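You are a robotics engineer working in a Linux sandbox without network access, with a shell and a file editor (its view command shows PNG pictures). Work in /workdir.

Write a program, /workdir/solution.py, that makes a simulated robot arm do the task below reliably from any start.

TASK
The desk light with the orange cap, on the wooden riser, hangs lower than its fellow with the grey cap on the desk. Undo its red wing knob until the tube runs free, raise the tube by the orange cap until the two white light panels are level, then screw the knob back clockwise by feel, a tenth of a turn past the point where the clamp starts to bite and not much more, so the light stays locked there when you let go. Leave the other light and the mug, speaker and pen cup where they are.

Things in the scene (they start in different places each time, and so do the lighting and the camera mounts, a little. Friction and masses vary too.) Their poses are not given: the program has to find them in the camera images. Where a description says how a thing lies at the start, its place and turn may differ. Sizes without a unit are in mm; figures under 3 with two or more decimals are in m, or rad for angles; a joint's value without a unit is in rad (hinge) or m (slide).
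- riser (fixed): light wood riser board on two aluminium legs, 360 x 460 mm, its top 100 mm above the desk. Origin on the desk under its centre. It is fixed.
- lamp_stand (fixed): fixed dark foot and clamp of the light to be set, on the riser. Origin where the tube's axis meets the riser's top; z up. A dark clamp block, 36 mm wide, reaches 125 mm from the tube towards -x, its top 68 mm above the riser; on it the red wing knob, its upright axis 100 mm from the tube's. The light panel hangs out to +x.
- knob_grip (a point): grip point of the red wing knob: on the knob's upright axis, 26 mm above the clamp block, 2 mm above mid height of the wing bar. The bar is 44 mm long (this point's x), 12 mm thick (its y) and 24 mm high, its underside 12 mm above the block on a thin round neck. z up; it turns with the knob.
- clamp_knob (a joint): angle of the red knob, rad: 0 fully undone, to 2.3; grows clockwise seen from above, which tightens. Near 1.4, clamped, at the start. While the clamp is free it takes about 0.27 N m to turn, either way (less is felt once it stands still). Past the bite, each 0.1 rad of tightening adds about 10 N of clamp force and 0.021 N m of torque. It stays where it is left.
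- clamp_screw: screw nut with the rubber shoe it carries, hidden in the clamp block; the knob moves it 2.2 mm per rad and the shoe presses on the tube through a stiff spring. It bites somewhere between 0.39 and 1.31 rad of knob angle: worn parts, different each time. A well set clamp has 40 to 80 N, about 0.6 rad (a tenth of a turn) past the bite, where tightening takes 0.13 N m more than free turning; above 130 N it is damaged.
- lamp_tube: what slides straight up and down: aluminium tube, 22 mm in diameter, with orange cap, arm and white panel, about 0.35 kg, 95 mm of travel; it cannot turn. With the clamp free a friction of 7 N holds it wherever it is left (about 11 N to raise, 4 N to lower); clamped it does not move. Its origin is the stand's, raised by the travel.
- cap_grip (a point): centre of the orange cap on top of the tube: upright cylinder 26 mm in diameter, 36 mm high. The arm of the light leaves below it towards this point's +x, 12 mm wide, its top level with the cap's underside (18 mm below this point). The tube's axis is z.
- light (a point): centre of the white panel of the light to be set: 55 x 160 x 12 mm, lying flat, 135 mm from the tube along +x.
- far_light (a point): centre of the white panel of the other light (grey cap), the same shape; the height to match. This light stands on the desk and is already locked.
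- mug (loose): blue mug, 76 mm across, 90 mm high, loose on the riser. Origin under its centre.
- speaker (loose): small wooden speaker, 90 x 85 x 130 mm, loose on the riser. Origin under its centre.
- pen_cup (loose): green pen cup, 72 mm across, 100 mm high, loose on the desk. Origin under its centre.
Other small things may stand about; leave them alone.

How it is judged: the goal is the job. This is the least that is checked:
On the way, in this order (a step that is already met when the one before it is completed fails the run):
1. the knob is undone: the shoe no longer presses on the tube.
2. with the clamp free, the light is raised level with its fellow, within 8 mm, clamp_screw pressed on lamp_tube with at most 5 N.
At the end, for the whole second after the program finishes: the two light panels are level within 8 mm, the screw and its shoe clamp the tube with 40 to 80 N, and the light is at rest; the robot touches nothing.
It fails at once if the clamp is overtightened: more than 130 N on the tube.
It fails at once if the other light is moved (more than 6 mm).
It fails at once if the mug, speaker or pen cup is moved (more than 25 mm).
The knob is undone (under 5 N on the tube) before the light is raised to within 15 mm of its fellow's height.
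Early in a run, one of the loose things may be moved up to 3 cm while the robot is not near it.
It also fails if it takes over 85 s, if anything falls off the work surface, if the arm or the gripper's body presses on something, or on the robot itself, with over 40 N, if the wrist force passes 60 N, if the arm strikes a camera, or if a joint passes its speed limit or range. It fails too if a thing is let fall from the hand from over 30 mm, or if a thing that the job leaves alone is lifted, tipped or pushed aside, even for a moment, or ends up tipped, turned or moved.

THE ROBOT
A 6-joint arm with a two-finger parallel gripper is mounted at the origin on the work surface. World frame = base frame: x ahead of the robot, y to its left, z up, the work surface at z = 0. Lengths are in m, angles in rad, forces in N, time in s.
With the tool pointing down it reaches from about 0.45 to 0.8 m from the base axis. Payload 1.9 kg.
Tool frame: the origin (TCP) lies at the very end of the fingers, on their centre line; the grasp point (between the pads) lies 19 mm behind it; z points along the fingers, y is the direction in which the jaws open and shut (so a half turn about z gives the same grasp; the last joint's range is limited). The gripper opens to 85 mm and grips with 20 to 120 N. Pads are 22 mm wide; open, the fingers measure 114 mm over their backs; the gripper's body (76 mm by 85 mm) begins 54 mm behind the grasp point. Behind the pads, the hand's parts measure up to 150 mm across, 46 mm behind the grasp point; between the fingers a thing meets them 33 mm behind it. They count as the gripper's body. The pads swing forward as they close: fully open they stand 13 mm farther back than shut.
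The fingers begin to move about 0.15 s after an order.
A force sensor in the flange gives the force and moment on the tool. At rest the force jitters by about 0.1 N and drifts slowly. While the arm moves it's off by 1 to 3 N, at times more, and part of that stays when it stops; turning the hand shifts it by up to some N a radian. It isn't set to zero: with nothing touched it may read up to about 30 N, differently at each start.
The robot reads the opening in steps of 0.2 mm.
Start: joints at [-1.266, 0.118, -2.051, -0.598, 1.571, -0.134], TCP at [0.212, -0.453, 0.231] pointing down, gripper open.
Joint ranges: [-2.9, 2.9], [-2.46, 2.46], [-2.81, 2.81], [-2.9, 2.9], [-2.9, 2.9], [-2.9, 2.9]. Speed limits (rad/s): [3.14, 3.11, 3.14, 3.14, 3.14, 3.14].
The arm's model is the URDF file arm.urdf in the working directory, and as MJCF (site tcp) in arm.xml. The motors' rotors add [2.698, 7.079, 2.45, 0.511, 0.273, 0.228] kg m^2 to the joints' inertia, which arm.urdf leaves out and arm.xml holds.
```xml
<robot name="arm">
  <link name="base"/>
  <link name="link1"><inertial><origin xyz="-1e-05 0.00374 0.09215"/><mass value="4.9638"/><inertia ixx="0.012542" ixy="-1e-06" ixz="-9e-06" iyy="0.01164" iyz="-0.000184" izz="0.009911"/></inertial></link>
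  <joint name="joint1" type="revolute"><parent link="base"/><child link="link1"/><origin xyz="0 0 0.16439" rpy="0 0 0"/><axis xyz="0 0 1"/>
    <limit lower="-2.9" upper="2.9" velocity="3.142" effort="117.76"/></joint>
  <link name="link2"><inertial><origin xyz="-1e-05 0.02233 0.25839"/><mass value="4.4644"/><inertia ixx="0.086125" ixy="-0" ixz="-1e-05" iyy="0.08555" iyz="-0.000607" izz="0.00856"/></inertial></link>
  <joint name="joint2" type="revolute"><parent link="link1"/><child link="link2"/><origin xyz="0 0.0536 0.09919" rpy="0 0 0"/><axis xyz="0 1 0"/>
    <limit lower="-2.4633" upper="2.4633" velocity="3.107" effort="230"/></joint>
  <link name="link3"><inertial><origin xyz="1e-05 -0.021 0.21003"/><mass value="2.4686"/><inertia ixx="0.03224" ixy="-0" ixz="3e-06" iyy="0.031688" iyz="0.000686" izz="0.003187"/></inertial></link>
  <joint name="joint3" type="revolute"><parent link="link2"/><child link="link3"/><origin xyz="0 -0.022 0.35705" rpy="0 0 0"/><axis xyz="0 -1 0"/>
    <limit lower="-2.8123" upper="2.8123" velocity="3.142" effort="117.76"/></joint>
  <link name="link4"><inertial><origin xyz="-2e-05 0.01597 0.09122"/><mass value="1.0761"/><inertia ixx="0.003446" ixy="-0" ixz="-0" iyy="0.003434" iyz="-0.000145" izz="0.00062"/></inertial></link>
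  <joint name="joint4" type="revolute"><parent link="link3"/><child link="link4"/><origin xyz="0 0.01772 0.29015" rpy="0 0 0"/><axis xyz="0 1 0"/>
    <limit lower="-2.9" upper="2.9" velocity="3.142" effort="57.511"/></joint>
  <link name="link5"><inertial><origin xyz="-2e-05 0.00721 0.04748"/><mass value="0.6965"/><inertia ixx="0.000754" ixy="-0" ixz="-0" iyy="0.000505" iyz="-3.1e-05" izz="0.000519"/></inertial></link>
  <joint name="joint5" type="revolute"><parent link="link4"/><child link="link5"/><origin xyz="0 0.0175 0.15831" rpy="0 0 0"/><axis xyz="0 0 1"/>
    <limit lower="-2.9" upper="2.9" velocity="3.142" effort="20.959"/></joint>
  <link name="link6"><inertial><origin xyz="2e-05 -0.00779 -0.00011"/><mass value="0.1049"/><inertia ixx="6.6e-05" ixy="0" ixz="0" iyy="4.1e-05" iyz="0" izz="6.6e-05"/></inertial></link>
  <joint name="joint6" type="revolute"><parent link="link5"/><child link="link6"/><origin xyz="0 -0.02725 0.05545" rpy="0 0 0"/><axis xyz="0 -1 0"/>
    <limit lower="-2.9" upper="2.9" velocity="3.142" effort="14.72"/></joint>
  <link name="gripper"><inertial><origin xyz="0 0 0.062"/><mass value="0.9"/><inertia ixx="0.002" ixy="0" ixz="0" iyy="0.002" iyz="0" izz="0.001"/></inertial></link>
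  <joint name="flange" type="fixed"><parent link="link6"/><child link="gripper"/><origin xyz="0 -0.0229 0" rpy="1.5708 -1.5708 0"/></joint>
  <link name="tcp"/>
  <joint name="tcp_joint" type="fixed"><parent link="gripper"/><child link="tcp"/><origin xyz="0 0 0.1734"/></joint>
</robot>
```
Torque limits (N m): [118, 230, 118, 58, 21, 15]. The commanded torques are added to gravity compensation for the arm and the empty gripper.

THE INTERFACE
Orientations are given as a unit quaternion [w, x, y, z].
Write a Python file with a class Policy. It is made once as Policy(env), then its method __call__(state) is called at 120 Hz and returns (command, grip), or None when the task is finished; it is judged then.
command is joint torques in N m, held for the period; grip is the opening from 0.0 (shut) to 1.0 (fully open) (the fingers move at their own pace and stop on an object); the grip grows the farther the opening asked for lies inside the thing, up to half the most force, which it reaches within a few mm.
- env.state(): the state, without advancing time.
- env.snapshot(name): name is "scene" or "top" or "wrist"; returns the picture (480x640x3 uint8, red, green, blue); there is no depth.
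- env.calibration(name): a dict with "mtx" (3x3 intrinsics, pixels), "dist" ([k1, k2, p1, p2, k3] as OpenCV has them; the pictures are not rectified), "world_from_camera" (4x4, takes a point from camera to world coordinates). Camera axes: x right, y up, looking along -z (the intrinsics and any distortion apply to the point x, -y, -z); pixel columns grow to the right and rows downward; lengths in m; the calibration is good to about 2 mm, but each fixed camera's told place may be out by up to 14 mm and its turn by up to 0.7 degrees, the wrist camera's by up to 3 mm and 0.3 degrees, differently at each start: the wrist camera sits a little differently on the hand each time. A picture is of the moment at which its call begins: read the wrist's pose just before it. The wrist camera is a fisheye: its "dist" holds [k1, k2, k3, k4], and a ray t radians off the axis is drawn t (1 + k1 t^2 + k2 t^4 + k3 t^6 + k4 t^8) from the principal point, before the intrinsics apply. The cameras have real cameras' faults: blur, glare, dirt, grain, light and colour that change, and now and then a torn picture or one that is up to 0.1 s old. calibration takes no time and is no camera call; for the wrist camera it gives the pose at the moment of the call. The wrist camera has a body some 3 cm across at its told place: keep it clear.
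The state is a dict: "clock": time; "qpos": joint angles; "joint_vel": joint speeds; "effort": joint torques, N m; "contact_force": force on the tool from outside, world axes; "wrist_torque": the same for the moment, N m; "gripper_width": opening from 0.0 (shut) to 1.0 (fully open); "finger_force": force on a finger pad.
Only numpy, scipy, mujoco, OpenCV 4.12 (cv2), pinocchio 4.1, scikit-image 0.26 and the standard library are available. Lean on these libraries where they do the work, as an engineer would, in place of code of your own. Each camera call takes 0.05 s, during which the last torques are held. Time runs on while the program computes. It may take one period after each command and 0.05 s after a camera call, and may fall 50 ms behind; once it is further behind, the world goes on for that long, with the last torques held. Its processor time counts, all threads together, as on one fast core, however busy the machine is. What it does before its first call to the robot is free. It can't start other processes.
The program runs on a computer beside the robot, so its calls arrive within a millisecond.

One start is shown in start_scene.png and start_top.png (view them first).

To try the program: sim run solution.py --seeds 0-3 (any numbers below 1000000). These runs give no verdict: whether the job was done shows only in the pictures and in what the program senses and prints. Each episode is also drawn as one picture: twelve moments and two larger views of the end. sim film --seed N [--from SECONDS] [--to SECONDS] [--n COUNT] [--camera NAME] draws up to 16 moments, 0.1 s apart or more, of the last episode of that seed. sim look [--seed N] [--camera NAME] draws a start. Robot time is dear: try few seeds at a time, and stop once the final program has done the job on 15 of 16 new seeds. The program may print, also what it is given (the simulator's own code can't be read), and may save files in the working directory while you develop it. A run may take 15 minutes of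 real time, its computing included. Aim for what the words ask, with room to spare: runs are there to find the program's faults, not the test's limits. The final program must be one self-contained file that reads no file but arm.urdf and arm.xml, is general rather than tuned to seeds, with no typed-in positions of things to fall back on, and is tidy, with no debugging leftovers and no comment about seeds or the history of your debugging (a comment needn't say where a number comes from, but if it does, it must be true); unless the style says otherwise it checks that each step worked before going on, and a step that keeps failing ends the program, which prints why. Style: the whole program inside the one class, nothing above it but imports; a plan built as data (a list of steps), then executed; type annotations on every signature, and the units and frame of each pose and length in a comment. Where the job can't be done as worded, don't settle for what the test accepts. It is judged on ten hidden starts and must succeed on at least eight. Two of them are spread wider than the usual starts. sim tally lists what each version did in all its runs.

View /workdir/start_scene.png

View /workdir/start_top.png

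```bash
cd /workdir; ls -la; cat arm.xml; sim --help; sim run --help; sim look --help; sim film --help; nproc; python -V
```

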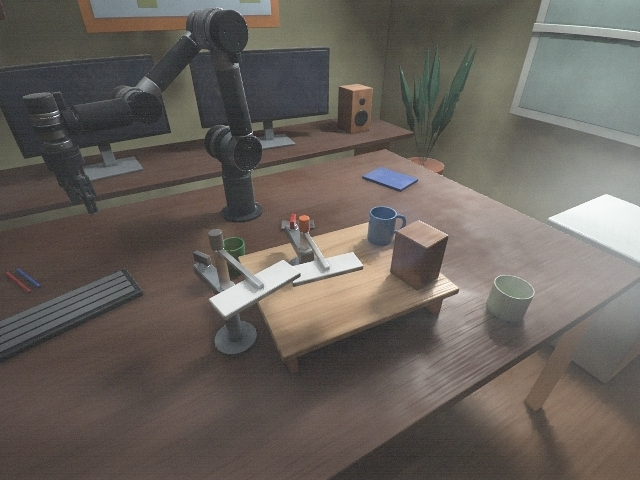

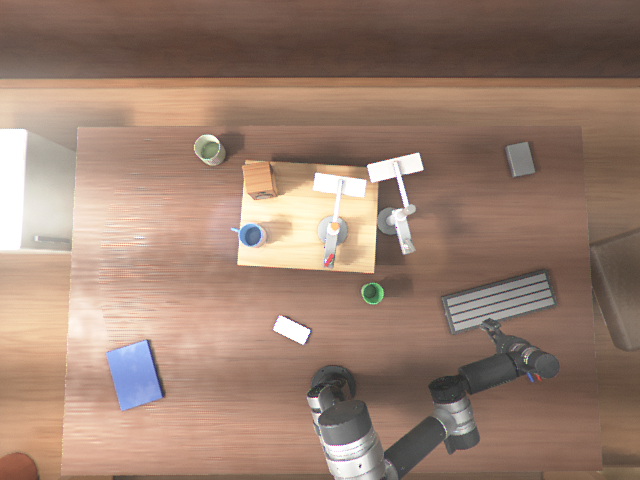

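```text
total 888
drwxr-xr-x  3 agent agent   4096 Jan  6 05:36 .
drwxr-xr-x 23 root  root    4096 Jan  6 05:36 ..
-rw-r--r--  1 agent agent   3038 Jan  1  1970 arm.urdf
-rw-r--r--  1 agent agent   2075 Jan  1  1970 arm.xml
drwxr-xr-x  2 agent agent   4096 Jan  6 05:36 pics
-rw-r--r--  1 agent agent 458758 Jan  1  1970 start_scene.png
-rw-r--r--  1 agent agent 425140 Jan  1  1970 start_top.png
<mujoco model="arm">
  <compiler angle="radian" eulerseq="XYZ"/>
  <worldbody>
    <body name="link1" pos="0 0 0.16439" euler="0 0 0">
      <joint name="joint1" axis="0 0 1" range="-2.9 2.9" armature="2.7"/>
      <inertial pos="-1e-05 0.00374 0.09215" mass="4.9638" fullinertia="0.012542 0.01164 0.009911 -1e-06 -9e-06 -0.000184"/>
      <body name="link2" pos="0 0.0536 0.09919" euler="0 0 0">
        <joint name="joint2" axis="0 1 0" range="-2.4633 2.4633" armature="7.08"/>
        <inertial pos="-1e-05 0.02233 0.25839" mass="4.4644" fullinertia="0.086125 0.08555 0.00856 -0 -1e-05 -0.000607"/>
        <body name="link3" pos="0 -0.022 0.35705" euler="0 0 0">
          <joint name="joint3" axis="0 -1 0" range="-2.8123 2.8123" armature="2.45"/>
          <inertial pos="1e-05 -0.021 0.21003" mass="2.4686" fullinertia="0.03224 0.031688 0.003187 -0 3e-06 0.000686"/>
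          <body name="link4" pos="0 0.01772 0.29015" euler="0 0 0">
            <joint name="joint4" axis="0 1 0" range="-2.9 2.9" armature="0.511"/>
            <inertial pos="-2e-05 0.01597 0.09122" mass="1.0761" fullinertia="0.003446 0.003434 0.00062 -0 -0 -0.000145"/>
            <body name="link5" pos="0 0.0175 0.15831" euler="0 0 0">
              <joint name="joint5" axis="0 0 1" range="-2.9 2.9" armature="0.273"/>
              <inertial pos="-2e-05 0.00721 0.04748" mass="0.6965" fullinertia="0.000754 0.000505 0.000519 -0 -0 -3.1e-05"/>
              <body name="link6" pos="0 -0.02725 0.05545" euler="0 0 0">
                <joint name="joint6" axis="0 -1 0" range="-2.9 2.9" armature="0.228"/>
                <inertial pos="2e-05 -0.00779 -0.00011" mass="0.1049" fullinertia="6.6e-05 4.1e-05 6.6e-05 0 0 0"/>
                <body name="gripper" pos="0 -0.0229 0" euler="1.5708 -1.5708 0">
                  <inertial pos="0 0 0.062" mass="0.9" diaginertia="0.002 0.002 0.001"/>
                  <site name="tcp" pos="0 0 0.1734"/>
                </body>
              </body>
            </body>
          </body>
        </body>
      </body>
    </body>
  </worldbody>
</mujoco>usage: sim [-h] {run,look,film,tally} ...

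positional arguments:
  {run,look,film,tally}

options:
  -h, --help            show this help message and exit
usage: sim run [-h] [--seeds SEEDS] [--film] program

positional arguments:
  program

options:
  -h, --help     show this help message and exit
  --seeds SEEDS
  --film
usage: sim look [-h] [--seed SEED] [--camera CAMERA]

options:
  -h, --help       show this help message and exit
  --seed SEED
  --camera CAMERA
usage: sim film [-h] [--seed SEED] [--from START] [--to STOP] [--n N]
                [--camera CAMERA]

options:
  -h, --help       show this help message and exit
  --seed SEED
  --from START
  --to STOP
  --n N
  --camera CAMERA
4
Python 3.13.15
```

```bash
cd /workdir; for s in 1 2 3 4 5 6; do sim look --seed $s --camera top; done; sim look --seed 1 --camera wrist; sim look --seed 1; ls pics
```

```text
picture: /workdir/pics/look_1.png
picture: /workdir/pics/look_2.png
picture: /workdir/pics/look_3.png
picture: /workdir/pics/look_4.png
picture: /workdir/pics/look_5.png
picture: /workdir/pics/look_6.png
picture: /workdir/pics/look_7.png
picture: /workdir/pics/look_8.png
look_1.png
look_2.png
look_3.png
look_4.png
look_5.png
look_6.png
look_7.png
look_8.png
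```

```bash
cd /workdir; python -c "
import cv2,numpy as np
im=[cv2.imread(f'pics/look_{i}.png') for i in range(1,9)]
print([i.shape for i in im])
im=[cv2.resize(i,(640,480)) for i in im]
cv2.imwrite('m.png',np.vstack([np.hstack(im[:3]),np.hstack(im[3:6]),np.hstack(im[6:]+[im[0]*0])]))"
```

View /workdir/m.png

```text
[(480, 640, 3), (480, 640, 3), (480, 640, 3), (480, 640, 3), (480, 640, 3), (480, 640, 3), (480, 640, 3), (480, 640, 3)]
```

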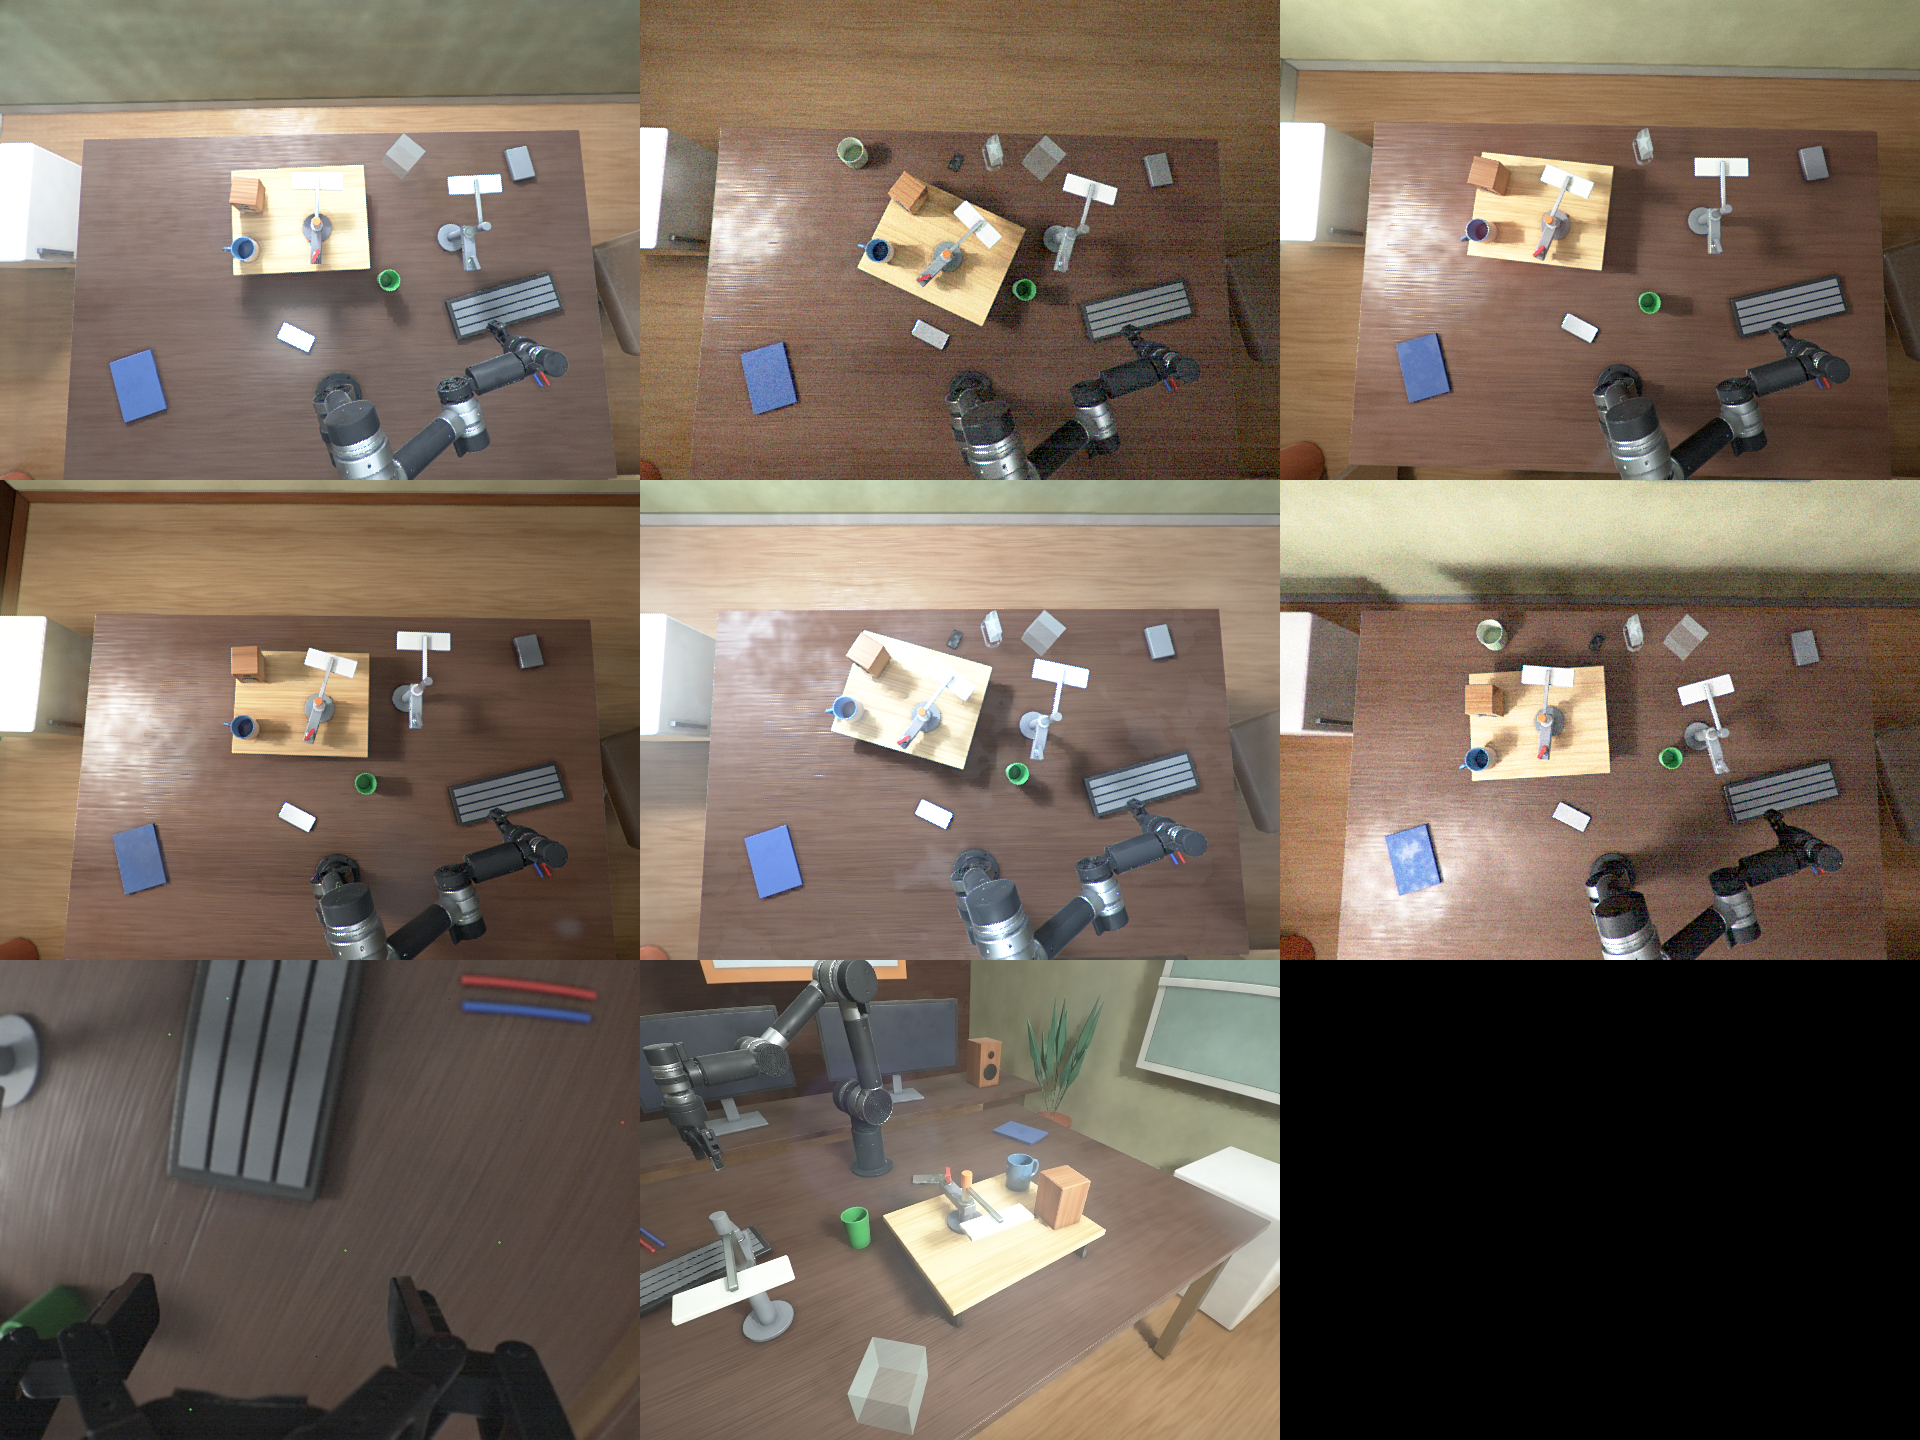

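```bash
cd /workdir; mkdir -p dev; cat > dev/p0.py <<'E'
import numpy as np, mujoco, os
class Policy:
    def __init__(s, env):
        np.set_printoptions(precision=4,suppress=True)
        st=env.state(); print(st, os.getcwd())
        m=mujoco.MjModel.from_xml_path('arm.xml'); d=mujoco.MjData(m); d.qpos[:]=st['qpos']; mujoco.mj_forward(m,d)
        T=np.eye(4); T[:3,:3]=d.site_xmat[0].reshape(3,3); T[:3,3]=d.site_xpos[0]; print(T)
        for n in ('scene','top','wrist'):
            c=env.calibration(n); print(n,c)
        print(np.linalg.inv(T)@np.array(c['world_from_camera']))
    def __call__(s,st): return None
E
sim run dev/p0.py --seeds 0
```

```text
seed 0: ran (1.3 s)
  peaks (forces smoothed over 0.04 s; joint_speed as a share of its limit): {'wrist_N': 0.02, 'joint_speed': 0.0}
  printed:
    {'clock': 0.0, 'qpos': array([-1.266 ,  0.1182, -2.0514, -0.5976,  1.5708, -0.134 ]), 'joint_vel': array([ 0.0013, -0.0007, -0.0026, -0.0011, -0.0021, -0.0001]), 'effort': array([  0.0354, -18.5664,  15.1488,  -4.4365,  -0.0081,   0.0171]), 'contact_force': array([  9.0357,  17.1969, -28.7939]), 'wrist_torque': array([ 0.5417, -0.0356,  0.1503]), 'finger_force': 0.0, 'gripper_width': 0.9989695550351287} /workdir
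    [[ 0.4248 -0.9053 -0.0004  0.2124]
     [-0.9053 -0.4248  0.0012 -0.4524]
     [-0.0012 -0.0002 -1.      0.2308]
     [ 0.      0.      0.      1.    ]]
    scene {'mtx': array([[339.01,   0.  , 316.53],
           [  0.  , 338.09, 232.51],
           [  0.  ,   0.  ,   1.  ]]), 'dist': array([ 0.057, -0.05 ,  0.   ,  0.   ,  0.   ]), 'world_from_camera': array([[ 0.4902, -0.518 ,  0.701 ,  1.1571],
           [ 0.8716,  0.2854, -0.3986, -0.3005],
           [ 0.0064,  0.8063,  0.5914,  0.7049],
           [ 0.    ,  0.    ,  0.    ,  1.    ]])}
    top {'mtx': array([[366.18,   0.  , 321.49],
           [  0.  , 366.23, 235.12],
           [  0.  ,   0.  ,   1.  ]]), 'dist': array([-0.033 ,  0.0374,  0.0003, -0.0001, -0.013 ]), 'world_from_camera': array([[-0.013 ,  0.9945, -0.1039,  0.4295],
           [-0.9999, -0.0128,  0.0027,  0.045 ],
           [ 0.0014,  0.1039,  0.9946,  1.3113],
           [ 0.    ,  0.    ,  0.    ,  1.    ]])}
    wrist {'mtx': array([[419.3,   0. , 319.5],
           [  0. , 419. , 239.5],
           [  0. ,   0. ,   1. ]]), 'dist': array([-0.012,  0.   ,  0.   ,  0.   ]), 'world_from_camera': array([[-0.9048,  0.4065,  0.1266,  0.2302],
           [-0.4258, -0.8635, -0.2705, -0.5292],
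           [-0.0007, -0.2986,  0.9544,  0.3726],
           [ 0.    ,  0.    ,  0.    ,  1.    ]])}
    [[ 0.001   0.9547  0.2975  0.0769]
     [ 1.     -0.0011  0.0002  0.0165]
     [ 0.0005  0.2975 -0.9547 -0.1419]
     [ 0.      0.      0.      1.    ]]
1 run
```

```bash
cd /workdir; for s in 7 8 9 10 11 12 13 14 15 16 17 18; do sim look --seed $s --camera top >/dev/null; done; python -c "
import cv2,numpy as np
im=[cv2.resize(cv2.imread(f'pics/look_{i}.png')[120:320,210:530],None,fx=1.6,fy=1.6,interpolation=cv2.INTER_CUBIC) for i in [1,2,5,6]+list(range(9,21))]
cv2.imwrite('m.png',np.vstack([np.hstack(im[i:i+4]) for i in range(0,16,4)]))"
```

View /workdir/m.png

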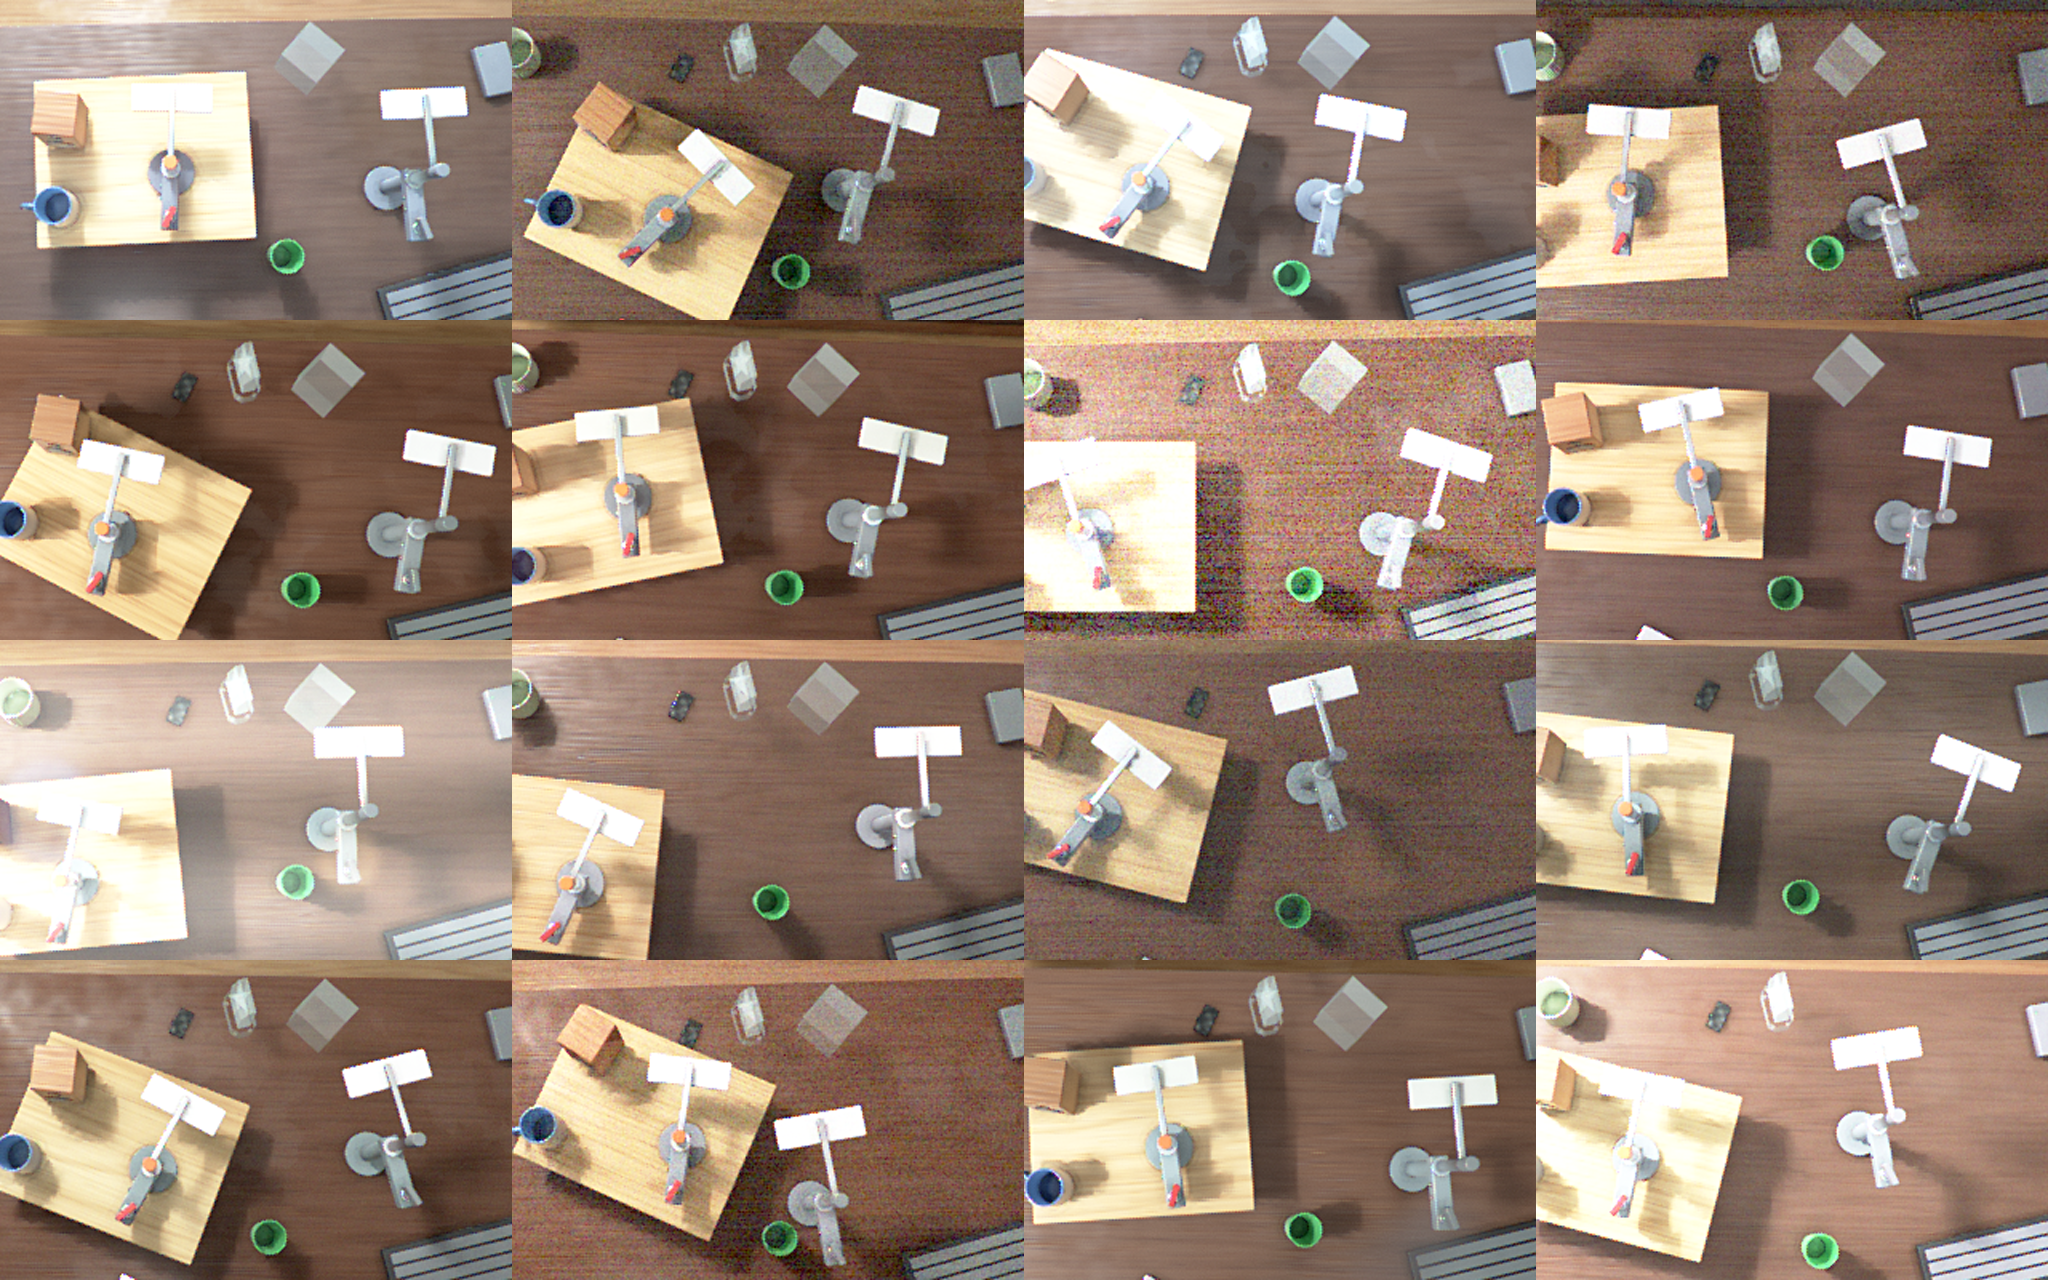

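```bash
cd /workdir; mkdir -p data; cat > dev/collect.py <<'E'
import numpy as np, mujoco, cv2, pickle, time
from scipy.spatial.transform import Rotation as Rot
class Policy:
    DT=1/120
    def __init__(s, env):
        np.set_printoptions(precision=4,suppress=True,linewidth=200)
        s.env=env
        s.m=mujoco.MjModel.from_xml_path('arm.xml'); s.d=mujoco.MjData(s.m); s.m.opt.gravity[:]=0
        s.st=env.state(); s.q=s.st['qpos'].copy(); s.qd=np.zeros(6); s.qdd=np.zeros(6); s.I=np.zeros(6); s.grip=1.
        s.X=np.linalg.inv(s.fk(s.q))@env.calibration('wrist')['world_from_camera']
        s.pics=[]; s.log=[]; s.g=s.run()
    def fk(s,q):
        s.d.qpos[:]=q; mujoco.mj_kinematics(s.m,s.d); T=np.eye(4); T[:3,:3]=s.d.site_xmat[0].reshape(3,3); T[:3,3]=s.d.site_xpos[0]; return T
    def ik(s,T,q,n=60):
        q=q.copy(); J=np.zeros((6,6))
        for _ in range(n):
            C=s.fk(q); e=np.r_[T[:3,3]-C[:3,3],cv2.Rodrigues(T[:3,:3]@C[:3,:3].T)[0].ravel()]
            if np.abs(e).max()<1e-6: break
            mujoco.mj_comPos(s.m,s.d); mujoco.mj_jacSite(s.m,s.d,J[:3],J[3:],0)
            dq=np.linalg.solve(J.T@J+1e-5*np.eye(6),J.T@e); q+=dq*min(1,.3/np.abs(dq).max())
        else: print('ik fail',e)
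        return q
    def movej(s,q1):
        q0=s.q.copy(); D=q1-q0; T=max(.5,np.abs(D).max()*1.875/1.8,np.sqrt(np.abs(D).max()*5.77/5)); n=int(T/s.DT)
        for i in range(1,n+1):
            u=i/n; s.q=q0+D*u**3*(10-15*u+6*u*u); s.qd=D*30*u*u*(1-u)**2/T; s.qdd=D*60*u*(1-u)*(1-2*u)/T**2; yield
    def wait(s,t):
        for _ in range(int(t/s.DT)): yield
    def snap(s,name,tag):
        c=s.env.calibration(name); q=s.env.state()['qpos']; s.pics.append(dict(name=name,tag=tag,cal=c,q=q,img=s.env.snapshot(name)))
        return s.pics[-1]
    def ortho(s,p,z):
        xs=np.arange(.25,1.,.003); ys=np.arange(-.7,.7,.003); P=np.stack(np.meshgrid(xs,ys,[z],indexing='ij'),-1).reshape(-1,3)
        W=np.linalg.inv(p['cal']['world_from_camera']); C=(P@W[:3,:3].T+W[:3,3])*[1,-1,-1]
        uv=cv2.projectPoints(C,np.zeros(3),np.zeros(3),p['cal']['mtx'],p['cal']['dist'])[0].reshape(len(xs),len(ys),2).astype(np.float32)
        return cv2.remap(p['img'],uv,None,cv2.INTER_LINEAR).astype(np.float32),P.reshape(len(xs),len(ys),3)
    def look(s,eye,at,az):
        z=eye-at; z/=np.linalg.norm(z); up=np.array([np.cos(az),np.sin(az),0]); x=np.cross(up,z); x/=np.linalg.norm(x)
        C=np.eye(4); C[:3,:3]=np.c_[x,np.cross(z,x),z]; C[:3,3]=eye
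        return C@np.linalg.inv(s.X)
    def run(s):
        for i in range(3):
            p=s.snap('top','top'); yield from s.wait(.05)
        s.snap('scene','scene'); yield
        o,P=s.ortho(p,.2); o=cv2.GaussianBlur(o,(0,0),1.5); r=o[...,0]-o[...,1]-np.abs(o[...,1]-o[...,2]); r-=cv2.GaussianBlur(r,(0,0),6)
        knob=P.reshape(-1,3)[r.argmax()]; yield
        o,P=s.ortho(p,.27); g=o.min(2); best=(-1e9,)
        for a in np.arange(-.6,.61,.15):
            u,v=np.meshgrid(np.arange(-40,41)*.003,np.arange(-40,41)*.003,indexing='ij'); x=abs(u*np.cos(a)+v*np.sin(a)); y=abs(-u*np.sin(a)+v*np.cos(a))
            i=(x<.025)&(y<.077); ring=(x<.048)&(y<.1)&~((x<.03)&(y<.083)); sc=cv2.filter2D(g,-1,(i/i.sum()-ring/ring.sum()).astype(np.float32))
            sc[(P[...,1]>knob[1]-.15)|(P[...,0]<.5)]=-1e9
            if sc.max()>best[0]: best=(sc.max(),P.reshape(-1,3)[sc.argmax()],a)
            yield
        far=best[1]; print('knob',knob,'far',best); s.rough=(knob,far,best[2])
        T=s.fk(s.q); T[2,3]=.45; yield from s.movej(s.ik(T,s.q))
        V=lambda *a: np.array(a,float)
        az=np.arctan2(far[1],far[0]); e=V(np.cos(az),np.sin(az),0); t=V(-e[1],e[0],0)
        views=[('far0',far+V(0,0,.3)-.03*e,far-.03*e,az),('far1',far+V(0,0,.27)-.15*e+.08*t,far-.03*e,az)]
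        az=np.arctan2(knob[1],knob[0]); e=V(np.cos(az),np.sin(az),0); t=V(-e[1],e[0],0)
        views+=[('l0',knob+.15*e+V(0,0,.36),knob+.1*e,az),('l1',knob+.24*e+V(0,0,.32),knob+.2*e,az),('l2',knob+.12*e+.12*t+V(0,0,.3),knob+.1*e,az),('l3',knob+.08*e+V(0,0,.28),knob,az)]
        for tag,eye,at,az in views:
            q=s.ik(s.look(eye,at,az),s.q); print(tag,q,s.fk(q)[:3,3]); yield from s.movej(q); yield from s.wait(.3)
            for i in range(2):
                s.snap('wrist',tag); yield from s.wait(.1)
        pickle.dump(dict(pics=s.pics,log=s.log,rough=s.rough),open('data/c_%d.pkl'%(time.time()*1000),'wb'))
    def __call__(s,st):
        s.st=st
        try: next(s.g)
        except StopIteration: return None
        st=s.env.state()
        s.d.qpos[:]=st['qpos']; s.d.qvel[:]=s.qd; mujoco.mj_forward(s.m,s.d); M=np.zeros((6,6)); mujoco.mj_fullM(s.m,M,s.d.qM) if hasattr(s.d,'qM') else mujoco.mj_fullM(s.m,s.d,M)
        e=s.q-st['qpos']; w=25
        s.I+=e*s.DT
        tau=M@(s.qdd+w*w*e+1.8*w*(s.qd-st['joint_vel'])+w*w*4*s.I)+s.d.qfrc_bias
        s.log.append(np.r_[st['clock'],s.q,st['qpos'],st['joint_vel'],tau,st['contact_force'],st['wrist_torque']])
        return tau,s.grip
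E
sim run dev/collect.py --seeds 9; ls data
```

```text
seed 9: stopped at 0.05 s: the program stopped with an error, or used up its computing time (0.05 s)
  peaks (forces smoothed over 0.04 s; joint_speed as a share of its limit): {'wrist_N': 0.01, 'joint_speed': 0.0}
  printed:
    Traceback (most recent call last):
      File "/workdir/dev/collect.py", line 71, in __call__
        s.d.qpos[:]=st['qpos']; s.d.qvel[:]=s.qd; mujoco.mj_forward(s.m,s.d); M=np.zeros((6,6)); mujoco.mj_fullM(s.m,M,s.d.qM) if hasattr(s.d,'qM') else mujoco.mj_fullM(s.m,s.d,M)
                                                                                                 ~~~~~~~~~~~~~~~^^^^^^^^^^^^^^
    TypeError: mj_fullM(): incompatible function arguments. The following argument types are supported:
        1. (m: mujoco._structs.MjModel, d: mujoco._structs.MjData, dst: typing.Annotated[numpy.typing.NDArray[numpy.float64], "[m, n]", "flags.writeable", "flags.c_contiguous"]) -> None
    
    Invoked with: <mujoco._structs.MjModel object at 0x7fb317ffa9f0>, array([[0., 0., 0., 0., 0., 0.],
           [0., 0., 0., 0., 0., 0.],
           [0., 0., 0., 0., 0., 0.],
           [0., 0., 0., 0., 0., 0.],
           [0., 0., 0., 0., 0., 0.],
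           [0., 0., 0., 0., 0., 0.]]), array([ 3.4666,  8.3905, -0.1226,  3.1779, -0.493 , -0.0395,  0.6131, -0.2278,  0.2115,  0.0067,  0.2871,  0.    , -0.    ,  0.    ,  0.0493,  0.229 ,  0.    , -0.    ,  0.    ,  0.    , -0.001 ])
1 run
```

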